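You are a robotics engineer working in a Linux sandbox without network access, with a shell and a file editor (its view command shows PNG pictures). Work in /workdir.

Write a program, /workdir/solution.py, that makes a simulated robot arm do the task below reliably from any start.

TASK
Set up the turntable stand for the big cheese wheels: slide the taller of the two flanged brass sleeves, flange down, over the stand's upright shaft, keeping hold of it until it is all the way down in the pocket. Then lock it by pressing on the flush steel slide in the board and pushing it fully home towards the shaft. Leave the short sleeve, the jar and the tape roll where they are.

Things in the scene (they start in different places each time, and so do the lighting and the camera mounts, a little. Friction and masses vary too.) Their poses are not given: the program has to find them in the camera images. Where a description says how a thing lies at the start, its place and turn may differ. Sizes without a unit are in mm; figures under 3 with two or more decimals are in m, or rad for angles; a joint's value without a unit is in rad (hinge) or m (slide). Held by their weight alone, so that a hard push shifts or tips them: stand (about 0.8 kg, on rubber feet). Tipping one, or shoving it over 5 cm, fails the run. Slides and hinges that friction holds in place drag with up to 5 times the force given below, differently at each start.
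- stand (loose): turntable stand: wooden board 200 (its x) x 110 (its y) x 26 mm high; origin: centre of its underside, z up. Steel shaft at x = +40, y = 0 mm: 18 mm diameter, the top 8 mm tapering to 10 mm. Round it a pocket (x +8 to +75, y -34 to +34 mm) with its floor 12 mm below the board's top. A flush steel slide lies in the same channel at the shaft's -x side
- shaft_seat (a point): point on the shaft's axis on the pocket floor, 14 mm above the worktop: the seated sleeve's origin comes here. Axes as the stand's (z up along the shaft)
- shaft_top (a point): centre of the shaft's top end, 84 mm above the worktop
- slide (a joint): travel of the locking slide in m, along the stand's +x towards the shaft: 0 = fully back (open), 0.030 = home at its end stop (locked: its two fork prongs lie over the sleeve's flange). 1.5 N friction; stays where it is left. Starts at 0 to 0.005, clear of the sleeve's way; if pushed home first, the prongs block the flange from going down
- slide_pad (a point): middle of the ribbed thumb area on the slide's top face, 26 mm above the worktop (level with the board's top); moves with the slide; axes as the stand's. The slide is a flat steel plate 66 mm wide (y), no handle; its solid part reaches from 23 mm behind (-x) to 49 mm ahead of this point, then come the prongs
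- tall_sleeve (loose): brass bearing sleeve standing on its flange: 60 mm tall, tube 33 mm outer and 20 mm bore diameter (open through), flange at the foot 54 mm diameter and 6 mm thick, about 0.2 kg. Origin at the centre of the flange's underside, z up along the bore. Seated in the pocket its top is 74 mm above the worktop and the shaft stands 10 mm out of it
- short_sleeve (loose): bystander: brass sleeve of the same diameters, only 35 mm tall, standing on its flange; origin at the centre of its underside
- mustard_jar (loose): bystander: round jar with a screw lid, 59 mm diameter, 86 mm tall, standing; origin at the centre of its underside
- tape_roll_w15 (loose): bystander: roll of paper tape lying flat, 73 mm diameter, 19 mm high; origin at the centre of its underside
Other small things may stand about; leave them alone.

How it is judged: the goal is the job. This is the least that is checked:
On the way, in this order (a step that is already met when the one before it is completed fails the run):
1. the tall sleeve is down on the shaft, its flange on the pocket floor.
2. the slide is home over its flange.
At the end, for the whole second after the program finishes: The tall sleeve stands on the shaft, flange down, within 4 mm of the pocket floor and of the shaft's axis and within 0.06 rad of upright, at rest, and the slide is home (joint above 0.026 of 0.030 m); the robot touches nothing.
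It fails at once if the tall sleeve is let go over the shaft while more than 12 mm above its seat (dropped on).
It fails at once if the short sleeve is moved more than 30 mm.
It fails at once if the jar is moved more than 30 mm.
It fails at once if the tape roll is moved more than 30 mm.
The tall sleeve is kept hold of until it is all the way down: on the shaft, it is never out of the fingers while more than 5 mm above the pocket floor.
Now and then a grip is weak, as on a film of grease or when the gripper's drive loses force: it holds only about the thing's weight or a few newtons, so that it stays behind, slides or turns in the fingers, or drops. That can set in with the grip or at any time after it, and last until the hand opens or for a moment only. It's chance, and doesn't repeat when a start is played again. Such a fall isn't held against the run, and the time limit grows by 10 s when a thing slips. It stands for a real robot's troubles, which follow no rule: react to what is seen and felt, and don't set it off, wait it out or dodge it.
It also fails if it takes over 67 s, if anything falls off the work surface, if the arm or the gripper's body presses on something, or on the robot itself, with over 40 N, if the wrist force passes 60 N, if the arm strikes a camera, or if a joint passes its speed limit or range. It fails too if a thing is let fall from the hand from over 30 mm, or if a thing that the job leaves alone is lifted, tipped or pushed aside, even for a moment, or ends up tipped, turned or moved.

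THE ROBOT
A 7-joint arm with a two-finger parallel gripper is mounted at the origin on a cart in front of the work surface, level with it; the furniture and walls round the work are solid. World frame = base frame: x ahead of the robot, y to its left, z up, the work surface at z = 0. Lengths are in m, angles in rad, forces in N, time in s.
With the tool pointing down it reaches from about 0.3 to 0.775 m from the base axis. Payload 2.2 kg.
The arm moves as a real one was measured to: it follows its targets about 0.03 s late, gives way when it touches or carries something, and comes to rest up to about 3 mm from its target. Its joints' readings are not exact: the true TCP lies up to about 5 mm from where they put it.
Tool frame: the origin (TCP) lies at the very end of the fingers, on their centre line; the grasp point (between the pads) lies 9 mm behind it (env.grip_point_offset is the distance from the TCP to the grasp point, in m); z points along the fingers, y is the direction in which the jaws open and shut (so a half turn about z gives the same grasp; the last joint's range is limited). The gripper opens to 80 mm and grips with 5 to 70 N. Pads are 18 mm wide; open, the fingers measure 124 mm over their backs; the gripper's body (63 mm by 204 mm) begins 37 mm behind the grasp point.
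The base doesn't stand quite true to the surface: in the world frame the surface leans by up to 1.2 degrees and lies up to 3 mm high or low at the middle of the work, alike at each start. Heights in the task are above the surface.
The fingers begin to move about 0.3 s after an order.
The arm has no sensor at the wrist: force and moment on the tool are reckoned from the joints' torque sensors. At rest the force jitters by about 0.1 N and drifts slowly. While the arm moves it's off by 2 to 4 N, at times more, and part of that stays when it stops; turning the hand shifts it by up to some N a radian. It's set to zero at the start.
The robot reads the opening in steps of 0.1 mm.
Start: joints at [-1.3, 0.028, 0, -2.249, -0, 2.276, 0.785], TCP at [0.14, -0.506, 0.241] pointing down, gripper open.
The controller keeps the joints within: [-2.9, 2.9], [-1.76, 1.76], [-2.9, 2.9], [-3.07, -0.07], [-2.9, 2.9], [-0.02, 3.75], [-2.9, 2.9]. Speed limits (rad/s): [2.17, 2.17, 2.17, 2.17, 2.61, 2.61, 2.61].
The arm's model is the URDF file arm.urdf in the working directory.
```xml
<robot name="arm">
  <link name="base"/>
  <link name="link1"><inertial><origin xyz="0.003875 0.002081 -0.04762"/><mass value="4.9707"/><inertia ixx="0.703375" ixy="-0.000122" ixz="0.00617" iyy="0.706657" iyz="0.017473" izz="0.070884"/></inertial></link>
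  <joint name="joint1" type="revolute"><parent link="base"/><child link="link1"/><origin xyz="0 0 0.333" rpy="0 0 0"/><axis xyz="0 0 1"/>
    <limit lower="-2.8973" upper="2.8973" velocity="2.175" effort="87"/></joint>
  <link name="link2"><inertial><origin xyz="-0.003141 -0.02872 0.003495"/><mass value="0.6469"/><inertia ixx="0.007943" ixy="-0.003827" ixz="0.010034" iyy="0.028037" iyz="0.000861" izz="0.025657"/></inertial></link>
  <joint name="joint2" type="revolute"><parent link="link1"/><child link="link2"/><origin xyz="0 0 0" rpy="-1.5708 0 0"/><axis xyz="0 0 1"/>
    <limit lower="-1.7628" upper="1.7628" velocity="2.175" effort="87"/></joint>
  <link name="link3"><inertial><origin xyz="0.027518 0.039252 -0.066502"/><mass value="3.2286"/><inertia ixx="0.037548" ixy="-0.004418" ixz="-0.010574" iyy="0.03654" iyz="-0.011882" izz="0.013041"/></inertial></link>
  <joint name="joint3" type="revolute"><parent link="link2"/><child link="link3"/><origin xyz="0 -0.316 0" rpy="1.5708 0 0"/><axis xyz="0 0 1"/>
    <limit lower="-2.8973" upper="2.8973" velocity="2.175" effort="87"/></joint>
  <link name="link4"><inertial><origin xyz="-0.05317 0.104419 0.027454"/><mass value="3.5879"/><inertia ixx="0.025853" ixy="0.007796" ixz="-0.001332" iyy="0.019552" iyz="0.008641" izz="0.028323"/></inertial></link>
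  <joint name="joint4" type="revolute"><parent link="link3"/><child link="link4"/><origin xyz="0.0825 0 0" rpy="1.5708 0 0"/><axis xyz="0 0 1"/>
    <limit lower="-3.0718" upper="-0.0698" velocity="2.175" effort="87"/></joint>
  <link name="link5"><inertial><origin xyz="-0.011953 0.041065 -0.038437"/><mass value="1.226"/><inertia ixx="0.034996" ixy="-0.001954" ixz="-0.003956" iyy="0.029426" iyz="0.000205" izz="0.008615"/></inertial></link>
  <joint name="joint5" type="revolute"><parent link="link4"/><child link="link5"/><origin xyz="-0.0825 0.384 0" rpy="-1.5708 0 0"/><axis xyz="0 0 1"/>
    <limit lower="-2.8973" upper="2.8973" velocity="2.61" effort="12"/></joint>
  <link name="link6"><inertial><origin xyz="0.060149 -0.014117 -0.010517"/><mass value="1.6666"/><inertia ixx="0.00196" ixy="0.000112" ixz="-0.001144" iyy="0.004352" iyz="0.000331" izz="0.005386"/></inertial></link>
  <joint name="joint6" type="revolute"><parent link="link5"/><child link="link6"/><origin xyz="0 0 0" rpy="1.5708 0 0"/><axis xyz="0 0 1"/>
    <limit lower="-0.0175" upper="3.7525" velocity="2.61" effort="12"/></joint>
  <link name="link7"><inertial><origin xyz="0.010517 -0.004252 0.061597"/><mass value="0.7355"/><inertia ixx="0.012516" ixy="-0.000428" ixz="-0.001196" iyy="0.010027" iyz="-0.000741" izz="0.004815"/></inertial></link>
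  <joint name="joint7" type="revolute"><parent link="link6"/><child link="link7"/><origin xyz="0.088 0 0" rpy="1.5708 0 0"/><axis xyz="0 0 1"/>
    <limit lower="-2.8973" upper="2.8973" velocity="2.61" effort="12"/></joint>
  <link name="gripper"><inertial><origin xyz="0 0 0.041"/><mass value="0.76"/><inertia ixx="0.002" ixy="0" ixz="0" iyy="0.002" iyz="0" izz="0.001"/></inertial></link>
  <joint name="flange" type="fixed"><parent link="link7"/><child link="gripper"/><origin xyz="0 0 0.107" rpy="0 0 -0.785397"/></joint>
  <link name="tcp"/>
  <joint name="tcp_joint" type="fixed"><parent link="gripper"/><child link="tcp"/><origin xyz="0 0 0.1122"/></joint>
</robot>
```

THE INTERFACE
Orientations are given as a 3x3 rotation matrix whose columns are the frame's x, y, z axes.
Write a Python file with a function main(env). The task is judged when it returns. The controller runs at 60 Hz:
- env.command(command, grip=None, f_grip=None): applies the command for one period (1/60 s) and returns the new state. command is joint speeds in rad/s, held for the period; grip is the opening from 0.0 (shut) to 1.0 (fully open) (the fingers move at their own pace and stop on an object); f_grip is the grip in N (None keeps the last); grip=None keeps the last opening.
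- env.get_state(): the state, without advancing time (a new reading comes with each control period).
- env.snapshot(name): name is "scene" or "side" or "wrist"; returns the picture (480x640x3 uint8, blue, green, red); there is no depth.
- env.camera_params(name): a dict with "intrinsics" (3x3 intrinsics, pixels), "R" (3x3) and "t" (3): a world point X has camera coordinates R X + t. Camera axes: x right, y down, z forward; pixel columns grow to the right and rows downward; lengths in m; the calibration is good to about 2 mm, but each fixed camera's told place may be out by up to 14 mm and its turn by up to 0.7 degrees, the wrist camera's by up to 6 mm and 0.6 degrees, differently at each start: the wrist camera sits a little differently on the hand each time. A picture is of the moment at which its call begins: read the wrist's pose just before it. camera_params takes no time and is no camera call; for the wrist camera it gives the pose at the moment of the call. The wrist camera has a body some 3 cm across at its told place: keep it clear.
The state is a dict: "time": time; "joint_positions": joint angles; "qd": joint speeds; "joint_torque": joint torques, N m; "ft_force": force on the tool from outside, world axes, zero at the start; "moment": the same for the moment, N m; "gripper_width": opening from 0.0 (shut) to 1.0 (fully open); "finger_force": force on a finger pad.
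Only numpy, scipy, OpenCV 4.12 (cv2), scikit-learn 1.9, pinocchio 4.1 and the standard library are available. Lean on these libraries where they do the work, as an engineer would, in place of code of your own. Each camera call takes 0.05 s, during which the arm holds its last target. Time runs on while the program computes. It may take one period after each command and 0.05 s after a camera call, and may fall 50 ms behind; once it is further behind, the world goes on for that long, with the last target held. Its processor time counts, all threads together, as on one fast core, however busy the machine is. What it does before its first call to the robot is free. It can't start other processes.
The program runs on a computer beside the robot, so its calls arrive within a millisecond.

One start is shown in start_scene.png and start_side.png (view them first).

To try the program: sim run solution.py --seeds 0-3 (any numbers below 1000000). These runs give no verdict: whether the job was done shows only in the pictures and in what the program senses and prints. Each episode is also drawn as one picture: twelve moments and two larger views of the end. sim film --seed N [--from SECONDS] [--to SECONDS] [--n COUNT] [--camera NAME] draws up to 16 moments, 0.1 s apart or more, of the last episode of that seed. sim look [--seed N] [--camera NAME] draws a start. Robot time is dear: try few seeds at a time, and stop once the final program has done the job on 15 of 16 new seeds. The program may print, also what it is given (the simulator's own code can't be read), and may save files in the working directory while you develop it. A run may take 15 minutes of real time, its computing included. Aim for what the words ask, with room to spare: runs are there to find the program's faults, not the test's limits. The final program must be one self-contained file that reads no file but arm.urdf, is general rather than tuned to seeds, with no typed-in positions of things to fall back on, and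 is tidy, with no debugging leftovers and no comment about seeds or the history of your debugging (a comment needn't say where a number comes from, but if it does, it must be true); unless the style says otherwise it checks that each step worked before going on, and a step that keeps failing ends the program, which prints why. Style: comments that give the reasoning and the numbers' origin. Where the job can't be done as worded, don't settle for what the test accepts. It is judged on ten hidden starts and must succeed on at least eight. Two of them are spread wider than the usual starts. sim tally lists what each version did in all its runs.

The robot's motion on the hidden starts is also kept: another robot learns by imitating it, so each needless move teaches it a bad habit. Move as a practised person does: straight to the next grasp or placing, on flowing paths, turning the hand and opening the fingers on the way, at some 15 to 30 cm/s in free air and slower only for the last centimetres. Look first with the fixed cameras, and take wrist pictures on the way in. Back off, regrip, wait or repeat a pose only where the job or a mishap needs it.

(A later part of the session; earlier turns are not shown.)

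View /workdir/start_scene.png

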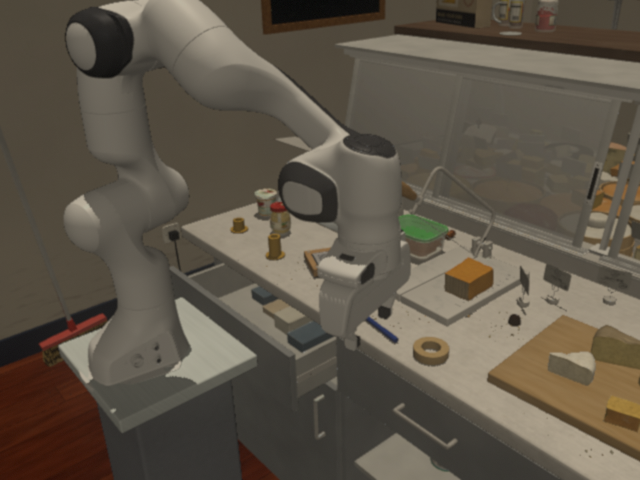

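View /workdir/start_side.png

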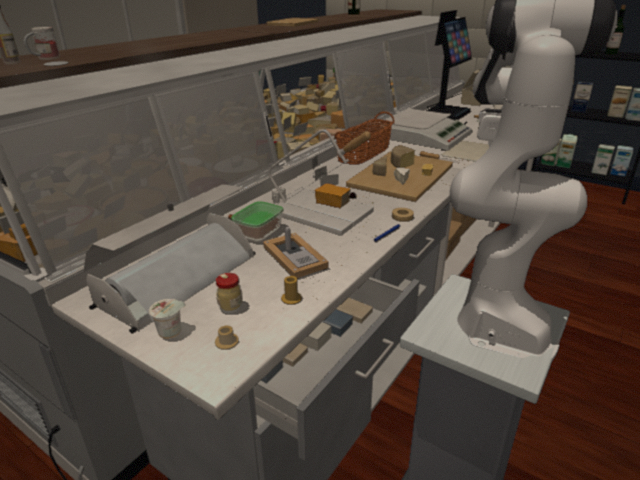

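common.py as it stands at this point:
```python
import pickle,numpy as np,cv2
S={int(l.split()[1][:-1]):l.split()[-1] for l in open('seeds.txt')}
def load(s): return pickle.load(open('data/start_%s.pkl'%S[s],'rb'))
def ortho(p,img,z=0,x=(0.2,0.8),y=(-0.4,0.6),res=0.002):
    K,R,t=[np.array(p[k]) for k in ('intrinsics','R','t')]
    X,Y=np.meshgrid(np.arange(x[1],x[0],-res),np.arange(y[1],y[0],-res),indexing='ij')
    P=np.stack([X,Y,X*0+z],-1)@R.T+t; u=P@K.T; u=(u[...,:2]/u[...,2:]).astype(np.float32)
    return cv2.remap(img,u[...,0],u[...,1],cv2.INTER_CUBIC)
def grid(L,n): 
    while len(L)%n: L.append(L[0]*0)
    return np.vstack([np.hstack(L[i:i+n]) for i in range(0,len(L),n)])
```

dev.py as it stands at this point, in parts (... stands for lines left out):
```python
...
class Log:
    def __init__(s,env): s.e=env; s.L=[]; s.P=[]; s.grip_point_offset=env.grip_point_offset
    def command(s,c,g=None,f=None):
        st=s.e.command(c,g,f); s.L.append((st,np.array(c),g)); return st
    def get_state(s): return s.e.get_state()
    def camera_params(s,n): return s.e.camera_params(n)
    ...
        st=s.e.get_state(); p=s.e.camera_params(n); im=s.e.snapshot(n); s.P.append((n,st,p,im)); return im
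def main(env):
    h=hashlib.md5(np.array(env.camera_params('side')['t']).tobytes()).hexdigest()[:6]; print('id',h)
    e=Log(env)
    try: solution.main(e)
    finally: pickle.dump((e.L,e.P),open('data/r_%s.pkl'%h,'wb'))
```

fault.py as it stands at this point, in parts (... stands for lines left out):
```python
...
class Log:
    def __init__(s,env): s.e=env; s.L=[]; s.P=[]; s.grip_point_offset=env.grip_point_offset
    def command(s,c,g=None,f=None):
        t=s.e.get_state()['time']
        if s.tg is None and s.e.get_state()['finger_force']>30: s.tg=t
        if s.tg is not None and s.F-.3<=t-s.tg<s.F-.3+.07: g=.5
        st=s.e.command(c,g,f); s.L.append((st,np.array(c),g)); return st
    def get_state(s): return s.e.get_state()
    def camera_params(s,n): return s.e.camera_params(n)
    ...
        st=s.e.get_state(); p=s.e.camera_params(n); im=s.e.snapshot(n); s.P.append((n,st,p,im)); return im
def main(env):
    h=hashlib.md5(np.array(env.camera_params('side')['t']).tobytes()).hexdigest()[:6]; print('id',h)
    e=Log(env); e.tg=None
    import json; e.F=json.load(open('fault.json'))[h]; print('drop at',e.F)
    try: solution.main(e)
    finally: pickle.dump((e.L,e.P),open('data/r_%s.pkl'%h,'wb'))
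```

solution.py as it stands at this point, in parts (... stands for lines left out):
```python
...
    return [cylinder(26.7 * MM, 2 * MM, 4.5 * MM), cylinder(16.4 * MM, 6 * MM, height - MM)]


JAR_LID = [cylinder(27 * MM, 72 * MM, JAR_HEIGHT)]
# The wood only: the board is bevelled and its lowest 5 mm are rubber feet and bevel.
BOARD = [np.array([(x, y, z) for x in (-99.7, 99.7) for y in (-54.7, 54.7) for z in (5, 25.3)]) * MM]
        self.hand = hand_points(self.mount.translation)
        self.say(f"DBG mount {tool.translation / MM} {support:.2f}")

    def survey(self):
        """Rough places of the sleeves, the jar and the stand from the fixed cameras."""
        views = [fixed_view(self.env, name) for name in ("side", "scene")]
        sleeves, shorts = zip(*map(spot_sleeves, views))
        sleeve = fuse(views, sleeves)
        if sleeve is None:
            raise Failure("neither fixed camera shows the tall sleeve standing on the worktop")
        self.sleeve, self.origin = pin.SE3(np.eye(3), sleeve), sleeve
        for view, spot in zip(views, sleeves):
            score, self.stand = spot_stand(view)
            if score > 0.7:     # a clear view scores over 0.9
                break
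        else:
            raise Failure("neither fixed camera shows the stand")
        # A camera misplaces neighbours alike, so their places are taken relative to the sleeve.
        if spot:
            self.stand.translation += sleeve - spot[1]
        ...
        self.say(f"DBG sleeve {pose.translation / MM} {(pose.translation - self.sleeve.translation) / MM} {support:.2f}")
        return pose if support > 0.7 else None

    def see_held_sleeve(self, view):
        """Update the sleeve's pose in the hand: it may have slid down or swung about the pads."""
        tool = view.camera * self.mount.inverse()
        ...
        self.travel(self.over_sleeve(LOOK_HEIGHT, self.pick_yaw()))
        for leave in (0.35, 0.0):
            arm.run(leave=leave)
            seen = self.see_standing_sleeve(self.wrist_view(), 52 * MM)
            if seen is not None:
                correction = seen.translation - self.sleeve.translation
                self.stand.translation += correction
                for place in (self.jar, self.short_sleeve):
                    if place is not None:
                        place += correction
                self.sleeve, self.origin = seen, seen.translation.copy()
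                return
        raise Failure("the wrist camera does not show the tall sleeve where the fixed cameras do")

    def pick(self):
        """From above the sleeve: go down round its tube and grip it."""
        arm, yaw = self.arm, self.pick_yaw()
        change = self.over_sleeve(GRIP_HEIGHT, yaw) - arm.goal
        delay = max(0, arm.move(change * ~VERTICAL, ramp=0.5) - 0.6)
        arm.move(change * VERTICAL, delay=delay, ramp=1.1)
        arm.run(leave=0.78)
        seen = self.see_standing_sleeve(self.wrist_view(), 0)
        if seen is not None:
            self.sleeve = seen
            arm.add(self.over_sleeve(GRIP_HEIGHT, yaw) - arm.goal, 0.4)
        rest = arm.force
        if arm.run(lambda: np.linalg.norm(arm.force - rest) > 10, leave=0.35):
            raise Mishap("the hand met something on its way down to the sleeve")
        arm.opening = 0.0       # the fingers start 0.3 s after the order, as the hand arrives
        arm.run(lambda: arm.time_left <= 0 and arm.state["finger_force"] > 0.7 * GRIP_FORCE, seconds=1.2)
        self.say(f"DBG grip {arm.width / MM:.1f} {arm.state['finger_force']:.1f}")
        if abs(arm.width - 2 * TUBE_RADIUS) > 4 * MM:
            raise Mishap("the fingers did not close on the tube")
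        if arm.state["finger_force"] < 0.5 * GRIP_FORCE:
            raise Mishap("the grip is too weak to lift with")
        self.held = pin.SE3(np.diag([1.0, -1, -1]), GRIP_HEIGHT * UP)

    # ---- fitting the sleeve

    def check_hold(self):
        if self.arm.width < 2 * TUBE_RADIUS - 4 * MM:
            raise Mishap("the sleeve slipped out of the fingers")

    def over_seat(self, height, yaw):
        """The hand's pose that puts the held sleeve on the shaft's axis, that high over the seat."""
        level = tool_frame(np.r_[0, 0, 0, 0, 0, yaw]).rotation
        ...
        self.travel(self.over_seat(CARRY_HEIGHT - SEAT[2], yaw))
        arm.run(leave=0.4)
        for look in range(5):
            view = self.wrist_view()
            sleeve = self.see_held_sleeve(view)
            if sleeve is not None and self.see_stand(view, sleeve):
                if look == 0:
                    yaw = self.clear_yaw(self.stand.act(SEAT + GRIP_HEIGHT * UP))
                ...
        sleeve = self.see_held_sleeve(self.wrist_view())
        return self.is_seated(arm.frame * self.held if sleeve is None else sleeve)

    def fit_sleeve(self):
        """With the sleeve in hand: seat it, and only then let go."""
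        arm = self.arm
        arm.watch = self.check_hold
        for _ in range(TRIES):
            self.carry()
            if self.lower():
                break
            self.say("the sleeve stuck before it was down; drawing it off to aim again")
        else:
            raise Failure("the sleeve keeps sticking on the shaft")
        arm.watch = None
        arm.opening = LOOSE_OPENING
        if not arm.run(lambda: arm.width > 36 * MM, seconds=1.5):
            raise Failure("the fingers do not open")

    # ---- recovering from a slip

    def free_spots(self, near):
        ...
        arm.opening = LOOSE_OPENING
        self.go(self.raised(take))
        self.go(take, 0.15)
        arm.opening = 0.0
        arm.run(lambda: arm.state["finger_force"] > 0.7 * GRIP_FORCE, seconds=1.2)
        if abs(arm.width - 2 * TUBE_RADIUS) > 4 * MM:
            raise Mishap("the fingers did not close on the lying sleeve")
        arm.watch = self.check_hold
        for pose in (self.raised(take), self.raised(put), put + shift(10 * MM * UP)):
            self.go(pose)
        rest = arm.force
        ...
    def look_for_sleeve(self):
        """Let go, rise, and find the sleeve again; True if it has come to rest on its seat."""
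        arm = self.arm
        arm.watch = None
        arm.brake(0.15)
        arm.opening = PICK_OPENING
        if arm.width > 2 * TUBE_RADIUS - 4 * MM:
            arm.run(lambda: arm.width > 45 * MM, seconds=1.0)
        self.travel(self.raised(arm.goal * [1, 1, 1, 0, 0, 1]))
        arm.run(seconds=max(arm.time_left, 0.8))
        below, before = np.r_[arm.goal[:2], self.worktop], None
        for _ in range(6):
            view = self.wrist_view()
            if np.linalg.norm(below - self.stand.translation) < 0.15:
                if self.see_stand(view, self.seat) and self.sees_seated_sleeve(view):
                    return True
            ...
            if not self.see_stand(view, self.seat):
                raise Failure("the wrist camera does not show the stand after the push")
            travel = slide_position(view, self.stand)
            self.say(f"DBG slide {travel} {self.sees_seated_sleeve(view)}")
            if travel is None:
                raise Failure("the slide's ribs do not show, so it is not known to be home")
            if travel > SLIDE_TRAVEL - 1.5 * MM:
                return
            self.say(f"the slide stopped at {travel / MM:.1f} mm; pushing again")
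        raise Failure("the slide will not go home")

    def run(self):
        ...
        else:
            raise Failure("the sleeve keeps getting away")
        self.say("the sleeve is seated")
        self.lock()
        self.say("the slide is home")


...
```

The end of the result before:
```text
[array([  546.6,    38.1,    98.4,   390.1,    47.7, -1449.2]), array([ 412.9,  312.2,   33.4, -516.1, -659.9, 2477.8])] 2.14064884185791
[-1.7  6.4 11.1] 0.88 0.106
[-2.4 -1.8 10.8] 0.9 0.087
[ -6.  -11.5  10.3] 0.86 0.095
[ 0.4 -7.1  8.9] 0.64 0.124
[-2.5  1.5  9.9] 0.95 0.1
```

```bash
cd /workdir; python - <<'E'
s=open('solution.py').read()
def rep(a,b):
    global s
    assert s.count(a)==1,a
    s=s.replace(a,b)
def between(a,b,new):
    global s
    i=s.index(a); j=s.index(b,i); s=s[:i]+new+s[j:]
rep("JAR_LID = [cylinder(27 * MM, 72 * MM, JAR_HEIGHT)]","JAR_LID = [cylinder(27.5 * MM, 73 * MM, JAR_HEIGHT - MM)]")
between("    def survey(self):","        self.sleeve, self.origin = pin",'''    def survey(self):
        """Rough places of the sleeves, the jar and the stand from the fixed cameras."""
        for moved in (False, True):
            views = [fixed_view(self.env, name) for name in ("side", "scene")]
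            sleeves, shorts = zip(*map(spot_sleeves, views))
            if moved or any(spot and spot[0] > 0.85 for spot in sleeves):
                break
            # The parked arm hides part of the worktop. Partway there, at its edge, it does not.
            self.say("no clear view of the tall sleeve; looking again from on the way")
            self.travel(np.r_[FRONT_OF_COUNTER, 0, self.arm.goal[2], 0, 0, 0])
            self.arm.run()
        sleeve = fuse(views, sleeves)
        if sleeve is None:
            raise Failure("neither fixed camera shows the tall sleeve standing on the worktop")
''')
rep("    def see_held_sleeve(",'''    def see_jar(self, view):
        """Refine the jar's place if its lid is in the picture: it may stand close to the hand."""
        if self.jar is not None:
            pose, support = fit_outline(view, lambda v, p: silhouette(v, p, JAR_LID), pin.SE3(np.eye(3), self.jar),
                                        spread(0.01, 0.003, 1e-4, 1e-4), (25, 10, 4), (view.red, view.red))
            self.say(f"DBG jar {(pose.translation - self.jar) / MM} {support:.2f}")
            if support > 0.6:
                self.jar = pose.translation

    def see_held_sleeve(''')
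rep("""            seen = self.see_standing_sleeve(self.wrist_view(), 52 * MM)
""","""            view = self.wrist_view()
            seen = self.see_standing_sleeve(view, 52 * MM)
""")
rep("""seen.translation.copy()
                return
        raise Failure("the wrist camera does not show the tall sleeve where the fixed cameras do")
""","""seen.translation.copy()
                self.see_jar(view)
                return
        self.say("the tall sleeve is not where the fixed cameras put it; looking round")
        self.look_for_sleeve()

    def grip(self):
        \"\"\"Close on the tube as the hand arrives; if the grip is felt to be weak, take it afresh.\"\"\"
        arm = self.arm
        for _ in range(TRIES):
            arm.opening = 0.0
            firm = arm.run(lambda: arm.time_left <= 0 and arm.state["finger_force"] > 0.7 * GRIP_FORCE, seconds=1.1)
            self.say(f"DBG grip {arm.width / MM:.1f} {arm.state['finger_force']:.1f}")
            if abs(arm.width - 2 * TUBE_RADIUS) > 4 * MM:
                raise Mishap("the fingers did not close on the tube")
            if firm:
                arm.watch = self.check_hold
                return
            self.say("the grip is weak; taking it afresh")
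            self.let_go(LOOSE_OPENING)
        raise Failure("the gripper will not grip firmly")

    def check_hold(self):
        if self.arm.width < 2 * TUBE_RADIUS - 4 * MM:
            raise Mishap("the sleeve slipped out of the fingers")

    def let_go(self, opening):
        arm = self.arm
        arm.watch, arm.opening = None, opening
        if not arm.run(lambda: arm.width > 2 * TUBE_RADIUS + 4 * MM, seconds=1.5):
            raise Failure("the fingers do not open")
""")
between("        arm.opening = 0.0       # the fingers start","        self.held = pin.SE3(np.diag","        self.grip()     # the fingers start 0.3 s after the order\n")
between("    # ---- fitting the sleeve","    def over_seat","    # ---- fitting the sleeve\n\n")
between("    def fit_sleeve","    # ---- recovering",'''    def fit_sleeve(self):
        """With the sleeve in hand: seat it, and only then let go."""
        for _ in range(TRIES):
            self.carry()
            if self.lower():
                self.let_go(LOOSE_OPENING)
                return
            self.say("the sleeve stuck before it was down; drawing it off to aim again")
        raise Failure("the sleeve keeps sticking on the shaft")

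''')
between("        arm.opening = 0.0\n        arm.run(lambda: arm.state[\"finger_force\"] > 0.7 * GRIP_FORCE, seconds=1.2)","        for pose in (self.raised(take)","        self.grip()\n")
between("        arm.watch = None\n        arm.brake(0.15)","        self.travel(self.raised(","        arm.brake(0.1)\n        self.let_go(PICK_OPENING)      # first, for the fingers may have closed on the shaft\n")
rep("        arm.run(seconds=max(arm.time_left, 0.8))\n","        arm.run()\n")
rep("""            self.say(f"DBG slide {travel} {self.sees_seated_sleeve(view)}")
""","""            if not self.sees_seated_sleeve(view):
                raise Failure("the sleeve is not seen on its seat after the push")
""")
rep("""                return
            self.say(f"the slide stopped""","""                self.say(f"the slide is home, at {travel / MM:.1f} mm")
                return
            self.say(f"the slide stopped""")
rep("""        self.lock()
        self.say("the slide is home")
""","        self.lock()\n")
open('solution.py','w').write(s)
s=open('dev.py').read()
s=s.replace("        st=s.e.command(c,g,f);","""        t=s.e.get_state()['time']
        if s.tg is None and s.e.get_state()['finger_force']>30: s.tg=t
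        if isinstance(s.F,float) and s.tg is not None and s.F-.3<=t-s.tg<s.F-.3+.07: g=.5
        st=s.e.command(c,g,f);""").replace("e=Log(env)","""e=Log(env); e.tg=None
    import json; e.F=json.load(open('fault.json'))[h]; print('fault',e.F)
    if e.F=='multi':
        J=solution.Job; n=dict(s=0,l=0,p=0,g=0); ss=solution.spot_sleeves; lo=J.lower; pu=J.push_slide; gr=J.grip; lg=J.let_go
        def spot(v): n['s']+=1; return (None,None) if n['s']<3 else ss(v)
        def lower(j):
            n['l']+=1
            if n['l']==1: j.arm.add(solution.shift([.003,.010,0]),.3); j.arm.run()
            return lo(j)
        def push(j,t,p):
            n['p']+=1
            if n['p']==1: solution.SLIDE_TRAVEL=.014
            pu(j,t,p); solution.SLIDE_TRAVEL=.03
        def grip(j):
            if not n['g']: j.arm.grip_force=5.
            n['g']+=1; gr(j)
        def let(j,o): j.arm.grip_force=45.; lg(j,o)
        solution.spot_sleeves=spot; J.lower=lower; J.push_slide=push; J.grip=grip; J.let_go=let""")
open('fault.py','w').write(s)
E
python -c "
from common import *; import json
json.dump({S[k]:v for k,v in {22:'multi',7:2.3,0:.3,18:1.2,23:1.6,12:3.2}.items()},open('fault.json','w'))"
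sim run fault.py --seeds 22,7,0,18,23,12 > /tmp/o.txt;  grep -vE 'printed|DBG (mount|sleeve|stand|corr|touch|seated|held)' /tmp/o.txt | sed 's/peaks (forces.*limit)//; s/of it while the program//'
```

```text
seed 22: ran (20.59 s, 0.39 s  computed)
  : {'wrist_N': 32.11, 'joint_speed': 0.36}
    id 421d9b
    fault multi
      0.0 s  no clear view of the tall sleeve; looking again from on the way
      4.7 s  DBG jar [ 0.6 -1.9 -2.5] 0.93
      6.8 s  DBG grip 34.5 5.0
      6.8 s  the grip is weak; taking it afresh
      7.7 s  DBG grip 33.6 45.0
     10.7 s  DBG seat [ 5.1  9.6 70.9]
     10.7 s  the sleeve stuck before it was down; drawing it off to aim again
     13.2 s  DBG seat [-0.2 -0.2  0.9]
     13.6 s  the sleeve is seated
     15.5 s  DBG stop 15.6 drag 2.0
     16.4 s  DBG seat [-0.1 -0.6  0.4]
     16.4 s  the slide stopped at 21.3 mm; pushing again
     18.3 s  DBG stop 6.4 drag 2.9
     19.2 s  DBG seat [-0.1 -0.5 -0.3]
     19.2 s  the slide is home, at 30.0 mm
seed 7: ran (40.36 s, 2.23 s  computed)
  : {'wrist_N': 25.14, 'joint_speed': 0.78}
    id 9aeea7
    fault 2.3
      4.4 s  DBG jar [0. 0. 0.] 0.00
      6.1 s  DBG grip 32.6 45.0
      8.7 s  the sleeve slipped out of the fingers
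    DBG fallen 0.26 [551.1  58.5  -6.5] [ -0.  -0. 100.]
    DBG fallen 0.37 [544.   90.7  23.1] [ -2.5 -98.5 -17. ]
    DBG fallen 0.7 [550.2  32.1  38.4] [ 7.  95.5 28.7]
    DBG fallen 0.24 [551.8  58.4  -5.5] [ -0.   0. 100.]
    DBG fallen 0.37 [545.7  90.7  22.4] [ -1.8 -98.5 -17.1]
    DBG fallen 0.71 [550.6  31.9  39.7] [ 6.5 95.6 28.5]
     11.3 s  the sleeve has fallen over; standing it up
     11.3 s  DBG plan [ 553.    67.1   45.7 -233.7   15.9 1502.9] [ 467.2  387.5   32.4 -550.8  631.2 3859.1]
     17.2 s  DBG grip 31.3 44.7
    DBG fallen 1.0 [472.2 394.1  -9.4] [ -0.3   0.  100. ]
     31.1 s  DBG grip 33.1 44.2
     35.4 s  DBG seat [ 0.8 -0.2  1.4]
     35.8 s  the sleeve is seated
     38.0 s  DBG stop 28.1 drag 1.4
     39.0 s  DBG seat [-0.6 -0.2  0.1]
     39.0 s  the slide is home, at 30.0 mm
seed 0: ran (19.37 s, 0.33 s  computed)
  : {'wrist_N': 25.89, 'joint_speed': 0.38}
    id 43f779
    fault 0.3
      4.3 s  DBG jar [0. 0. 0.] 0.00
      6.0 s  DBG grip 33.5 45.2
      6.6 s  the sleeve slipped out of the fingers
    DBG fallen 1.0 [499.8 432.9  -5.3] [ -0.2  -0.2 100. ]
     10.1 s  DBG grip 33.5 45.1
     14.4 s  DBG seat [ 0.8 -0.5  1.7]
     14.8 s  the sleeve is seated
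     17.1 s  DBG stop 28.1 drag 2.6
     18.0 s  DBG seat [-0.5  0.7  1.1]
     18.0 s  the slide is home, at 30.0 mm
seed 18: ran (19.13 s, 0.38 s  computed)
  : {'wrist_N': 24.85, 'joint_speed': 0.33}
    id 9abcc1
    fault 1.2
      3.8 s  DBG jar [-2.7 -3.   1.6] 0.73
      5.5 s  DBG grip 32.2 45.0
      6.9 s  the sleeve slipped out of the fingers
    DBG fallen 1.0 [501.5 133.3  -6.3] [ -0.2  -0.1 100. ]
     10.7 s  DBG grip 33.6 45.1
     14.2 s  DBG seat [ 0.3 -0.1  1.7]
     14.7 s  the sleeve is seated
     16.8 s  DBG stop 26.0 drag 1.6
     17.8 s  DBG seat [-0.3  0.4  0.8]
     17.8 s  the slide is home, at 30.0 mm
seed 23: ran (20.31 s, 0.38 s  computed)
  : {'wrist_N': 25.0, 'joint_speed': 0.52}
    id 5b3625
    fault 1.6
      4.4 s  DBG jar [-0.7 -4.4 -0.4] 1.00
      6.1 s  DBG grip 32.3 45.0
      7.9 s  the sleeve slipped out of the fingers
    DBG fallen 1.0 [556.7 173.9  -4.9] [ -0.   0. 100.]
     11.9 s  DBG grip 32.1 45.0
     15.3 s  DBG seat [0.  0.1 0.6]
     15.8 s  the sleeve is seated
     18.0 s  DBG stop 25.3 drag 1.8
     19.0 s  DBG seat [-0.2  0.5  0.3]
     19.0 s  the slide is home, at 30.0 mm
seed 12: ran (16.14 s, 0.42 s  computed)
  : {'wrist_N': 25.57, 'joint_speed': 0.43}
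    id daa15a
    fault 3.2
      4.3 s  DBG jar [-5.6 -0.5  1.5] 0.95
      6.0 s  DBG grip 33.5 45.1
      9.4 s  the sleeve slipped out of the fingers
     11.1 s  DBG seat [1.4 0.4 3.3]
     11.1 s  the sleeve is seated
     13.8 s  DBG stop 24.5 drag 5.5
     14.8 s  DBG seat [0.7 0.3 1.2]
     14.8 s  the slide is home, at 29.8 mm
seed 0 drawn, picture: /workdir/pics/film_90_0.png
seed 7 drawn, picture: /workdir/pics/film_90_7.png
seed 12 drawn, picture: /workdir/pics/film_90_12.png
seed 18 drawn, picture: /workdir/pics/film_90_18.png
seed 22 drawn, picture: /workdir/pics/film_90_22.png
seed 23 drawn, picture: /workdir/pics/film_90_23.png
6 run
```

View /workdir/pics/film_90_7.png

```bash
cd /workdir; cat solution.py | sed -n '/^# -* the job/,$p'
```

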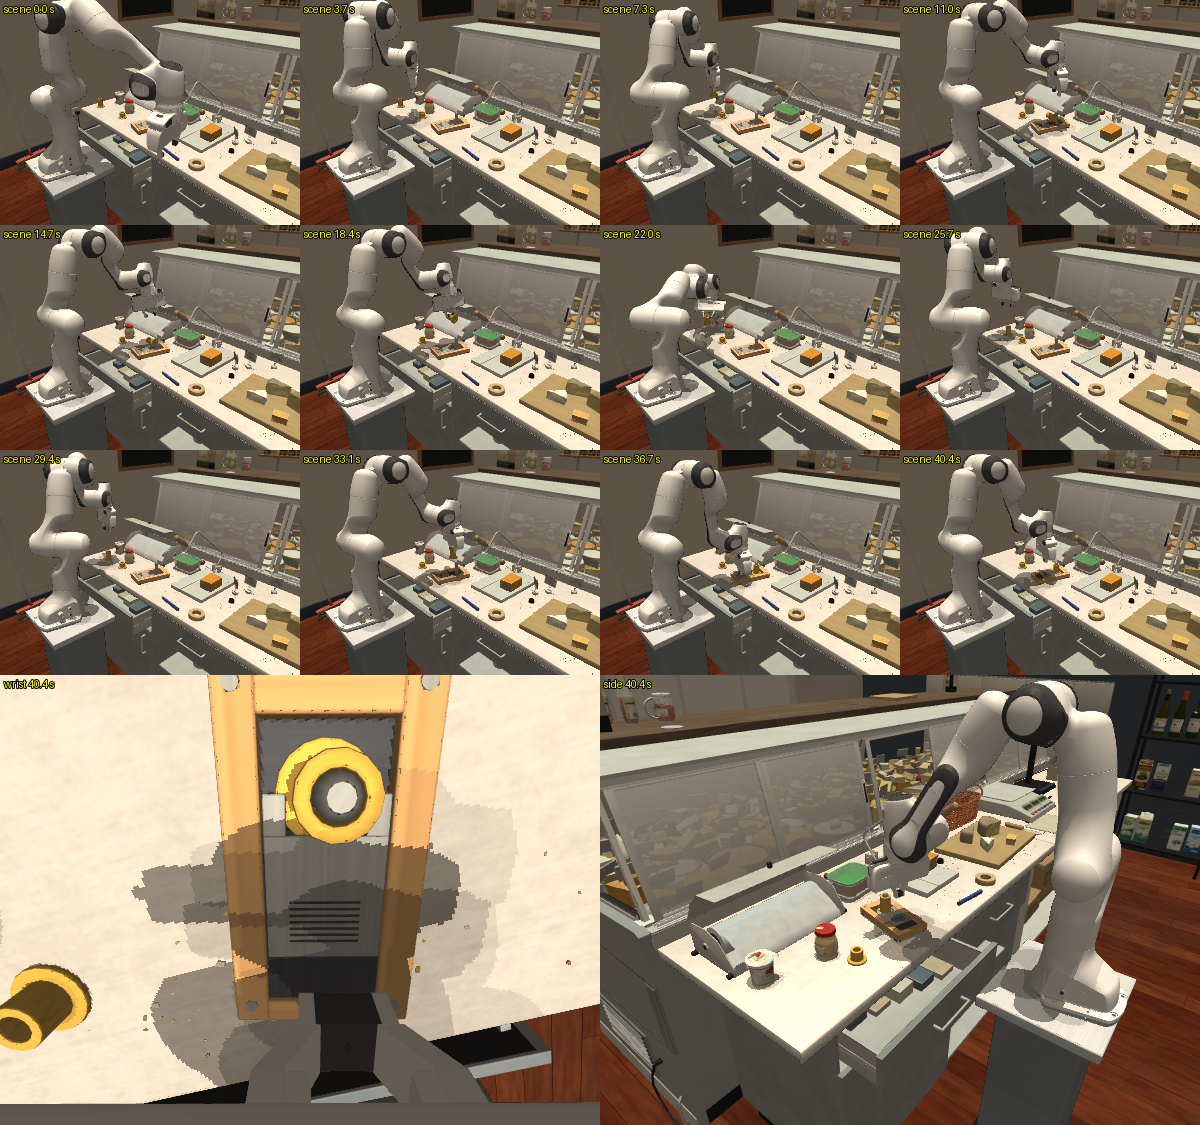

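```text
# ---------------------------------------------------------------- the job

class Mishap(Exception):
    """A step went wrong in a way that another try may mend; the message says how."""


class Job:
    def __init__(self, env, model):
        self.env, self.arm = env, Arm(env, model)
        self.intrinsics, camera = told_camera(env, "wrist")
        self.mount = self.arm.frame.inverse() * camera
        self.hand = None        # points that fill the hand, for checking room
        self.sleeve = None      # pose of the sleeve while it stands free
        self.held = None        # its pose in the tool's frame while it is gripped
        self.jar = self.short_sleeve = None     # places of the bystanders, if they were seen
        self.origin = None      # where the sleeve stood at first
        self.stand, self.stand_is_rough = None, True

    @property
    def worktop(self):
        return self.origin[2]

    @property
    def seat(self):
        return self.stand * pin.SE3(np.eye(3), SEAT)

    def say(self, text):
        print(f"{self.arm.state['time']:5.1f} s  {text}")

    # ---- looking

    def wrist_view(self):
        frame, image = self.arm.picture()
        return View(image, self.intrinsics, frame * self.mount)

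    def calibrate_wrist(self):
        """The finger pads are in the wrist picture: they tell where the camera really sits."""
        view = View(self.env.snapshot("wrist"), self.intrinsics, self.mount)
        tool = pin.SE3.Identity()
        shifts = np.vstack([square_grid(7 * MM, MM) + z * MM * UP for z in range(-7, 8)])
        tool = best_shift(view, view.dark, tool, pads_outline(view, tool), shifts, 3)
        tool, support = fit_outline(view, pads_outline, tool, spread(2 * MM, 2 * MM, 0.004, 0.004),
                                    (4, 2), (view.dark, view.channels[1]))
        if support > 0.6:       # otherwise the told mount is still good enough to grasp with
            self.mount = tool.inverse() * self.mount
        self.hand = hand_points(self.mount.translation)
        self.say(f"DBG mount {tool.translation / MM} {support:.2f}")

    def survey(self):
        """Rough places of the sleeves, the jar and the stand from the fixed cameras."""
        for moved in (False, True):
            views = [fixed_view(self.env, name) for name in ("side", "scene")]
            sleeves, shorts = zip(*map(spot_sleeves, views))
            if moved or any(spot and spot[0] > 0.85 for spot in sleeves):
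                break
            # The parked arm hides part of the worktop. Partway there, at its edge, it does not.
            self.say("no clear view of the tall sleeve; looking again from on the way")
            self.travel(np.r_[FRONT_OF_COUNTER, 0, self.arm.goal[2], 0, 0, 0])
            self.arm.run()
        sleeve = fuse(views, sleeves)
        if sleeve is None:
            raise Failure("neither fixed camera shows the tall sleeve standing on the worktop")
        self.sleeve, self.origin = pin.SE3(np.eye(3), sleeve), sleeve
        for view, spot in zip(views, sleeves):
            score, self.stand = spot_stand(view)
            if score > 0.7:     # a clear view scores over 0.9
                break
        else:
            raise Failure("neither fixed camera shows the stand")
        # A camera misplaces neighbours alike, so their places are taken relative to the sleeve.
        if spot:
            self.stand.translation += sleeve - spot[1]

        def bystander(spots):
            offsets = [other[1] - own[1] for other, own in zip(spots, sleeves) if other and own]
            agreed = offsets and np.linalg.norm(offsets[0] - offsets[-1]) < 0.04
            return sleeve + np.mean(offsets, axis=0) if agreed else fuse(views, spots)

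        self.jar, self.short_sleeve = bystander([spot_jar(v) for v in views]), bystander(shorts)

    def see_standing_sleeve(self, view, search):
        """The tall sleeve's pose, sought that far round its last known place; None if not there."""
        guess = self.sleeve
        if search:
            guess = best_shift(view, view.warm, guess, sleeve_outline(view, guess),
                               square_grid(search, 4 * MM), 5)
        pose, support = fit_outline(view, sleeve_outline, guess, spread(0.01, 0.01, 0.005, 1e-4))
        self.say(f"DBG sleeve {pose.translation / MM} {(pose.translation - self.sleeve.translation) / MM} {support:.2f}")
        return pose if support > 0.7 else None

    def see_jar(self, view):
        """Refine the jar's place if its lid is in the picture: it may stand close to the hand."""
        if self.jar is not None:
            pose, support = fit_outline(view, lambda v, p: silhouette(v, p, JAR_LID), pin.SE3(np.eye(3), self.jar),
                                        spread(0.01, 0.003, 1e-4, 1e-4), (25, 10, 4), (view.red, view.red))
            self.say(f"DBG jar {(pose.translation - self.jar) / MM} {support:.2f}")
            if support > 0.6:
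                self.jar = pose.translation

    def see_held_sleeve(self, view):
        """Update the sleeve's pose in the hand: it may have slid down or swung about the pads."""
        tool = view.camera * self.mount.inverse()
        slides = np.array([(x, 0, z) for x in range(-6, 7, 2) for z in range(-10, 23, 2)]) * MM
        guess = tool * self.held
        guess = best_shift(view, view.warm, guess, sleeve_outline(view, guess), slides @ tool.rotation.T, 5)
        # The picture tells the swing only to 2 or 3 degrees, less well than the grasp does, so
        # the swing is set free only if the sleeve does not fit without.
        for swing in (0.002, 0.1):
            sigma = np.array([5 * MM, 5 * MM, 5 * MM, 0.002, swing, 1e-4])
            pose, support = fit_outline(view, sleeve_outline, guess, sigma, (16, 8, 4, 3))
            if support > 0.65:
                break
        self.say(f"DBG held {(tool.inverse() * pose).translation / MM} {np.degrees((tool.inverse() * pose).rotation[:2, 2])} {support:.2f}")
        if support < 0.5:       # with the sleeve gone it is about 0.2
            return None
        self.held = tool.inverse() * pose
        return pose

    def see_stand(self, view, sleeve):
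        """Update the stand's pose from a picture in which the sleeve may hide a part of it."""
        guess = self.stand
        if self.stand_is_rough:
            _, guess = match_board(view, guess.translation + square_grid(48 * MM, 6 * MM),
                                   heading(guess.rotation) + np.array([-0.1, 0, 0.1]))
        hidden = cv2.convexHull(view.project(placed(sleeve, np.vstack(sleeve_solids()))).astype(np.float32))
        pose, support = fit_outline(view, stand_outline, guess, spread(0.01, 0.005, 0.008, 0.05),
                                    (22, 10, 4, 2), hidden=hidden)
        self.say(f"DBG stand {pose.act(SEAT + SHAFT_LENGTH * UP) / MM} {np.degrees(pose.rotation[:2, 2])} {heading(pose.rotation):.3f} {support:.2f}")
        if support > 0.65:
            self.stand, self.stand_is_rough = pose, False
        return support > 0.65

    def is_seated(self, sleeve):
        offset = self.stand.actInv(sleeve.translation) - SEAT
        self.say(f"DBG seat {offset / MM}")
        return np.linalg.norm(offset) < 4.5 * MM    # anything that can hold it up is 12 mm high

    def sees_seated_sleeve(self, view):
        pose, support = fit_outline(view, sleeve_outline, self.seat, spread(5 * MM, 5 * MM, 0.005, 1e-4))
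        self.say(f"DBG seated support {support:.2f}")
        return support > 0.55 and self.is_seated(pose)

    # ---- room for the hand

    def headroom(self, points, margin):
        """Least height of the points over the worktop, its fittings and the loose things.

        The margin widens the loose things, whose places are less sure.
        """
        x, y, z = points.T
        on_board = (abs(placed(self.stand.inverse(), points))[:, :2] < np.array([0.1, 0.055]) + margin).all(1)
        heights = [on_board * BOARD_TOP]
        heights += [((x > x0) & (y > y0) & (y < y1)) * h for x0, y0, y1, h in FITTINGS]
        for place, radius, height in ((self.jar, JAR_RADIUS, JAR_HEIGHT), (self.short_sleeve, FLANGE_RADIUS, SHORT),
                                      (self.stand.act(SEAT), TUBE_RADIUS, SEAT[2] + SHAFT_LENGTH)):
            if place is not None:
                heights.append((np.hypot(x - place[0], y - place[1]) < radius + margin) * height)
        return np.min(z - self.worktop - np.max(heights, axis=0))

    def clear_yaw(self, *places):
        """Yaw for the upright hand at those places: its jaws across the stand and its camera away
        from the robot, or as near to that as keeps its body and camera clear of tall things."""
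        square = wrap(2 * heading(self.stand.rotation)) / 2
        yaws = square + np.array(sorted(np.arange(-16, 17) * 0.1, key=abs))
        body = self.hand[self.hand[:, 2] <= -BODY_SETBACK + MM]
        for margin in np.array([15, 10, 5, 0, -5]) * MM:
            for yaw in yaws:
                if all(self.headroom(placed(tool_frame(np.r_[place, 0, 0, yaw]), body), margin) > 6 * MM
                       for place in places):
                    return yaw
        raise Failure("there is no room for the hand between the things on the worktop")

    # ---- picking

    def pick_yaw(self):
        return self.clear_yaw(self.sleeve.translation + GRIP_HEIGHT * UP)

    def travel(self, pose):
        """Start a move through free air; from low down the hand rises before it swings away."""
        arm = self.arm
        change = pose - arm.goal
        if change[2] > 30 * MM:
            arm.add(change * VERTICAL, 0.9)
            arm.move(change * ~VERTICAL, delay=0.42)
            return
        # From the start, a straight line keeps the hand in front of the counter and of the wire
        # cutter's raised handle. It is bowed out only where it would cramp the arm.
        line = np.linspace(arm.goal[:2], pose[:2], 30)
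        cramp = max(0, 0.35 - np.linalg.norm(line, axis=1).min())
        arm.move(change, bow=shift(np.r_[line.mean(0) / np.linalg.norm(line.mean(0)), 0]) * cramp)

    def over_sleeve(self, height, yaw):
        return np.r_[self.sleeve.translation + height * UP, 0, 0, yaw]

    def approach(self):
        """Go to above the sleeve and measure it on the way in."""
        arm = self.arm
        arm.opening = PICK_OPENING
        self.travel(self.over_sleeve(LOOK_HEIGHT, self.pick_yaw()))
        for leave in (0.35, 0.0):
            arm.run(leave=leave)
            view = self.wrist_view()
            seen = self.see_standing_sleeve(view, 52 * MM)
            if seen is not None:
                correction = seen.translation - self.sleeve.translation
                self.stand.translation += correction
                for place in (self.jar, self.short_sleeve):
                    if place is not None:
                        place += correction
                self.sleeve, self.origin = seen, seen.translation.copy()
                self.see_jar(view)
                return
        self.say("the tall sleeve is not where the fixed cameras put it; looking round")
        self.look_for_sleeve()

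    def grip(self):
        """Close on the tube as the hand arrives; if the grip is felt to be weak, take it afresh."""
        arm = self.arm
        for _ in range(TRIES):
            arm.opening = 0.0
            firm = arm.run(lambda: arm.time_left <= 0 and arm.state["finger_force"] > 0.7 * GRIP_FORCE, seconds=1.1)
            self.say(f"DBG grip {arm.width / MM:.1f} {arm.state['finger_force']:.1f}")
            if abs(arm.width - 2 * TUBE_RADIUS) > 4 * MM:
                raise Mishap("the fingers did not close on the tube")
            if firm:
                arm.watch = self.check_hold
                return
            self.say("the grip is weak; taking it afresh")
            self.let_go(LOOSE_OPENING)
        raise Failure("the gripper will not grip firmly")

    def check_hold(self):
        if self.arm.width < 2 * TUBE_RADIUS - 4 * MM:
            raise Mishap("the sleeve slipped out of the fingers")

    def let_go(self, opening):
        arm = self.arm
        arm.watch, arm.opening = None, opening
        if not arm.run(lambda: arm.width > 2 * TUBE_RADIUS + 4 * MM, seconds=1.5):
            raise Failure("the fingers do not open")

    def pick(self):
        """From above the sleeve: go down round its tube and grip it."""
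        arm, yaw = self.arm, self.pick_yaw()
        change = self.over_sleeve(GRIP_HEIGHT, yaw) - arm.goal
        delay = max(0, arm.move(change * ~VERTICAL, ramp=0.5) - 0.6)
        arm.move(change * VERTICAL, delay=delay, ramp=1.1)
        arm.run(leave=0.78)
        seen = self.see_standing_sleeve(self.wrist_view(), 0)
        if seen is not None:
            self.sleeve = seen
            arm.add(self.over_sleeve(GRIP_HEIGHT, yaw) - arm.goal, 0.4)
        rest = arm.force
        if arm.run(lambda: np.linalg.norm(arm.force - rest) > 10, leave=0.35):
            raise Mishap("the hand met something on its way down to the sleeve")
        self.grip()     # the fingers start 0.3 s after the order
        self.held = pin.SE3(np.diag([1.0, -1, -1]), GRIP_HEIGHT * UP)

    # ---- fitting the sleeve

    def over_seat(self, height, yaw):
        """The hand's pose that puts the held sleeve on the shaft's axis, that high over the seat."""
        level = tool_frame(np.r_[0, 0, 0, 0, 0, yaw]).rotation
        rotation = pin.exp3(turn_between(level @ self.held.rotation[:, 2], self.stand.rotation[:, 2])) @ level
        place = self.stand.act(SEAT + height * UP) - rotation @ self.held.translation
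        return tool_pose(pin.SE3(rotation, place), self.arm.goal[5])

    def carry(self):
        """Bring the sleeve to just over the shaft, correcting until a picture confirms the aim."""
        arm = self.arm
        yaw = self.clear_yaw(self.stand.act(SEAT + GRIP_HEIGHT * UP))
        self.travel(self.over_seat(CARRY_HEIGHT - SEAT[2], yaw))
        arm.run(leave=0.4)
        for look in range(5):
            view = self.wrist_view()
            sleeve = self.see_held_sleeve(view)
            if sleeve is not None and self.see_stand(view, sleeve):
                if look == 0:
                    yaw = self.clear_yaw(self.stand.act(SEAT + GRIP_HEIGHT * UP))
                change = self.over_seat(SHAFT_LENGTH + HOVER, yaw) - arm.goal
                self.say(f"DBG corr {change * 1e3}")
                # The shaft's taper catches 5 mm; a small correction is done before it is reached.
                if look and np.linalg.norm(change[:3]) < 3 * MM and np.linalg.norm(change[3:]) < 0.03:
                    arm.add(change, 0.25)
                    return
                arm.add(change, max(0.65, 2 * abs(change[5])))
            arm.run(leave=0.2)
        raise Failure("the wrist camera gives no steady aim of the sleeve at the shaft")

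    def lower(self):
        """Slide the sleeve down the shaft until the pocket's floor is felt; True if it is seated."""
        arm, axis = self.arm, self.stand.rotation[:, 2]
        # Together: 3 cm/s into the taper, 11 cm/s down the shaft, 3 cm/s onto the floor, and at
        # most 6 mm beyond it.
        arm.add(shift(-axis * 52 * MM), 2.05, ramp=0.3)
        arm.add(shift(-axis * (SHAFT_LENGTH + HOVER + 6 * MM - 52 * MM)), 0.8, delay=0.6, ramp=0.4)
        rest = arm.force

        def meets_floor():
            push = arm.force - rest
            side = push - axis * (push @ axis)
            size = np.linalg.norm(side)
            if size > 4:        # beyond the sensing error: give way to the shaft
                arm.yield_to(side * (1 - 4 / size))
            return push @ axis > 5

        arm.run(meets_floor)
        arm.brake(0.04)
        sleeve = self.see_held_sleeve(self.wrist_view())
        return self.is_seated(arm.frame * self.held if sleeve is None else sleeve)

    def fit_sleeve(self):
        """With the sleeve in hand: seat it, and only then let go."""
        for _ in range(TRIES):
            self.carry()
            if self.lower():
                self.let_go(LOOSE_OPENING)
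                return
            self.say("the sleeve stuck before it was down; drawing it off to aim again")
        raise Failure("the sleeve keeps sticking on the shaft")

    # ---- recovering from a slip

    def free_spots(self, near):
        """Clear places on the worktop between the stand and where the sleeve stood, nearest first."""
        spots = [np.array([FRONT_OF_COUNTER + x, y, self.worktop]) for x in (0.06, 0.09, 0.12, 0.15)
                 for y in np.linspace(self.stand.translation[1], self.origin[1], 12)]
        spots = [spot for spot in spots if self.headroom(spot + ring(0.04, MM), 20 * MM) > 0]
        return sorted(spots, key=lambda spot: np.linalg.norm(spot - near))

    def has_room(self, pose, margin):
        return self.headroom(placed(tool_frame(pose), self.hand), margin) > 3 * MM

    def across_tube(self, point, axis, angle, roll, flip):
        """Hand pose that grips a tube at that point, the hand at that angle to the tube's axis.

        With no roll about the axis the jaws are level; the flip puts the camera on the other side.
        The fingertips go only 5 mm past the axis, to stay off the worktop.
        """
        jaws = pin.exp3(axis * roll) @ np.cross(UP, axis) / np.linalg.norm(axis[:2])
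        fingers = -pin.exp3(-jaws * angle) @ axis
        rotation = np.c_[np.cross(jaws, fingers), jaws, fingers] @ rot_z(flip)
        centred = np.arctan2(point[1], point[0]) + np.pi / 4        # yaw with the last joint at 0
        return tool_pose(pin.SE3(rotation, point + fingers * 5 * MM), centred)

    def plan_righting(self):
        """Hand poses to take a fallen sleeve and to put it down on a free spot.

        The hand grips leaning over the tube's open end and lets go leaning the other way, by up
        to 48 degrees. That leaves the sleeve within 30 degrees of upright, from where it rocks
        onto its flange. If the hand has no room to lean, the sleeve is first laid where it has.
        """
        axis, point = self.sleeve.rotation[:, 2], self.sleeve.act(GRIP_HEIGHT * UP)
        spots, usual = self.free_spots(point), np.radians(60)
        azimuths = np.arctan2(axis[1], axis[0]) + np.radians([0, 45, -45, 90, -90, 135, -135, 180])
        for angle, roll, flip in product(np.radians([60, 68, 50, 77, 35, 90, 102]),
                                         np.radians([0, 12, -12, 25, -25]), (0, np.pi)):
            take = self.across_tube(point, axis, angle, roll, flip)
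            if (np.linalg.norm(take[3:5]) > np.radians(52) or not self.has_room(take, 5 * MM)
                    or self.arm.trace([self.raised(take), take]) is None):
                continue
            held = placed(tool_frame(take).actInv(self.sleeve), np.vstack(sleeve_solids()))
            stands = angle < np.radians(78)
            tilt = max(angle - np.radians(48), np.radians(12)) if stands else LYING_TILT
            for spot, azimuth in product(spots, azimuths):
                put_axis = rot_z(azimuth) @ [np.sin(tilt), 0, np.cos(tilt)]
                put = self.across_tube(spot, put_axis, angle, 0, flip)
                put[2] += self.worktop - placed(tool_frame(put), held)[:, 2].min()
                again = [] if stands else [self.across_tube(spot + 20 * MM * UP, put_axis, usual, 0, flip)]
                if all(self.has_room(pose, 20 * MM) for pose in [put] + again):
                    wrists = self.arm.trace([self.raised(take), take, self.raised(take), self.raised(put), put] + again)
                    if wrists is not None and self.headroom(wrists, 0.07) > 0.08:
                        return take, put
        raise Failure("the sleeve lies where the hand has no room to take it")

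    def raised(self, pose):
        return np.where(VERTICAL, self.worktop + SEARCH_HEIGHT, pose)

    def go(self, pose, speed=SPEED):
        """A move that stops if the hand meets something. Turning it shifts the force by some N."""
        arm, rest = self.arm, self.arm.force
        arm.move(pose - arm.goal, speed)
        if arm.run(lambda: np.linalg.norm(arm.force - rest) > 15):
            arm.brake(0.04)
            arm.run()
            raise Failure("the hand met something while standing the sleeve up")

    def stand_sleeve_up(self):
        arm = self.arm
        take, put = self.plan_righting()
        self.say(f"DBG plan {take * 1e3} {put * 1e3}")
        arm.opening = LOOSE_OPENING
        self.go(self.raised(take))
        self.go(take, 0.15)
        self.grip()
        for pose in (self.raised(take), self.raised(put), put + shift(10 * MM * UP)):
            self.go(pose)
        rest = arm.force
        arm.add(shift(-16 * MM * UP), 0.8, ramp=0.2)
        arm.run(lambda: arm.force[2] - rest[2] > 4)

    def look_for_sleeve(self):
        """Let go, rise, and find the sleeve again; True if it has come to rest on its seat."""
        arm = self.arm
        arm.brake(0.1)
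        self.let_go(PICK_OPENING)      # first, for the fingers may have closed on the shaft
        self.travel(self.raised(arm.goal * [1, 1, 1, 0, 0, 1]))
        arm.run()
        below, before = np.r_[arm.goal[:2], self.worktop], None
        for _ in range(6):
            view = self.wrist_view()
            if np.linalg.norm(below - self.stand.translation) < 0.15:
                if self.see_stand(view, self.seat) and self.sees_seated_sleeve(view):
                    return True
            found = find_fallen_sleeve(view, below, self.short_sleeve)
            # On its side it may still be rolling, so it has to be seen twice in the same place.
            if found is not None and (stands_upright(found) or before is not None and
                                      np.linalg.norm(found.translation - before.translation) < 2 * MM):
                self.sleeve = found
                return False
            before = found
            arm.run(seconds=0.3)
        raise Failure("the wrist camera does not show the dropped sleeve at rest")

    # ---- locking

    def push_slide(self, travel, press):
        """Press the closed fingertips on the ribs and push on to the end stop; True if it was felt."""
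        arm = self.arm
        ahead, axis = self.stand.rotation[:, 0], self.stand.rotation[:, 2]
        pad = self.stand.act(np.array([PAD_OPEN_X + travel, 0, BOARD_TOP]))
        yaw = self.clear_yaw(pad, pad + ahead * (SLIDE_TRAVEL - travel))
        change = np.r_[pad + 5 * MM * axis, 0, 0, yaw] - arm.goal
        # The open fingers leave the sleeve edgeways, curve round to the slide, and close once
        # they are past the sleeve.
        across, edgeways = change[:3] * [1, 1, 0], rot_z(arm.goal[5])[:, 0]
        bow = shift(edgeways * np.copysign(np.linalg.norm(across), edgeways @ across) - across) / 4
        duration = max(arm.move(change * ~VERTICAL, bow=bow), 0.9)
        arm.add(change * VERTICAL, 0.7 + max(0, -change[2] - 0.03) * 4, delay=duration - 0.6)
        arm.run(seconds=0.1 + (duration - 0.9) / 3)
        arm.opening = 0.0
        arm.run(leave=0.2)
        rest = arm.force
        arm.add(shift(-axis * 16 * MM), 0.7, ramp=0.15)
        if not arm.run(lambda: (arm.force - rest) @ axis > 5):
            raise Failure("the fingertips did not meet the slide")
        arm.brake(0.04)
        self.say(f"DBG touch {self.stand.actInv(arm.frame.translation) / MM}")
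        arm.add(shift(-axis * (press - 5) / STIFFNESS), 0.25)
        arm.run(leave=0.05)
        start, left = arm.frame.translation, SLIDE_TRAVEL - travel
        arm.add(shift(ahead * (left + 12 * MM)), 0.4 + left / 0.03, ramp=0.25)
        drag = deque([0.0], maxlen=12)

        def meets_stop():
            # The stand skids at about 10 N, little more than the slide may drag, so the stop is
            # told by a small rise over the drag so far.
            push = arm.force - rest
            arm.yield_to(axis * (push @ axis - press))
            gone, resistance = (arm.frame.translation - start) @ ahead, -push @ ahead
            if gone < max(left - 5 * MM, 2 * MM):
                drag.append(resistance)
                return False
            return resistance > np.median(drag) + 2.5 or gone > left + 4 * MM

        arm.run(meets_stop)
        arm.brake(0.04)
        self.say(f"DBG stop {(arm.frame.translation - start) @ ahead / MM:.1f} drag {np.median(drag):.1f}")
        arm.add(shift(axis * 85 * MM), 0.95)
        arm.run()

    def lock(self):
        travel = 2.5 * MM       # the middle of where it may start
        for attempt in range(TRIES):
            self.push_slide(travel, min(PRESS + 5 * attempt, 30))
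            view = self.wrist_view()
            if not self.see_stand(view, self.seat):
                raise Failure("the wrist camera does not show the stand after the push")
            travel = slide_position(view, self.stand)
            if not self.sees_seated_sleeve(view):
                raise Failure("the sleeve is not seen on its seat after the push")
            if travel is None:
                raise Failure("the slide's ribs do not show, so it is not known to be home")
            if travel > SLIDE_TRAVEL - 1.5 * MM:
                self.say(f"the slide is home, at {travel / MM:.1f} mm")
                return
            self.say(f"the slide stopped at {travel / MM:.1f} mm; pushing again")
        raise Failure("the slide will not go home")

    def run(self):
        self.calibrate_wrist()
        self.survey()
        self.approach()
        for _ in range(2 * TRIES):
            try:
                if stands_upright(self.sleeve):
                    self.pick()
                    self.fit_sleeve()
                    break
                self.say("the sleeve has fallen over; standing it up")
                self.stand_sleeve_up()
            except Mishap as mishap:
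                self.say(mishap)
            if self.look_for_sleeve():
                break
        else:
            raise Failure("the sleeve keeps getting away")
        self.say("the sleeve is seated")
        self.lock()


def main(env):
    np.set_printoptions(precision=1, suppress=True)
    model = pin.buildModelFromUrdf("arm.urdf")
    try:
        Job(env, model).run()
    except Failure as failure:
        print("Stopped:", failure)
```

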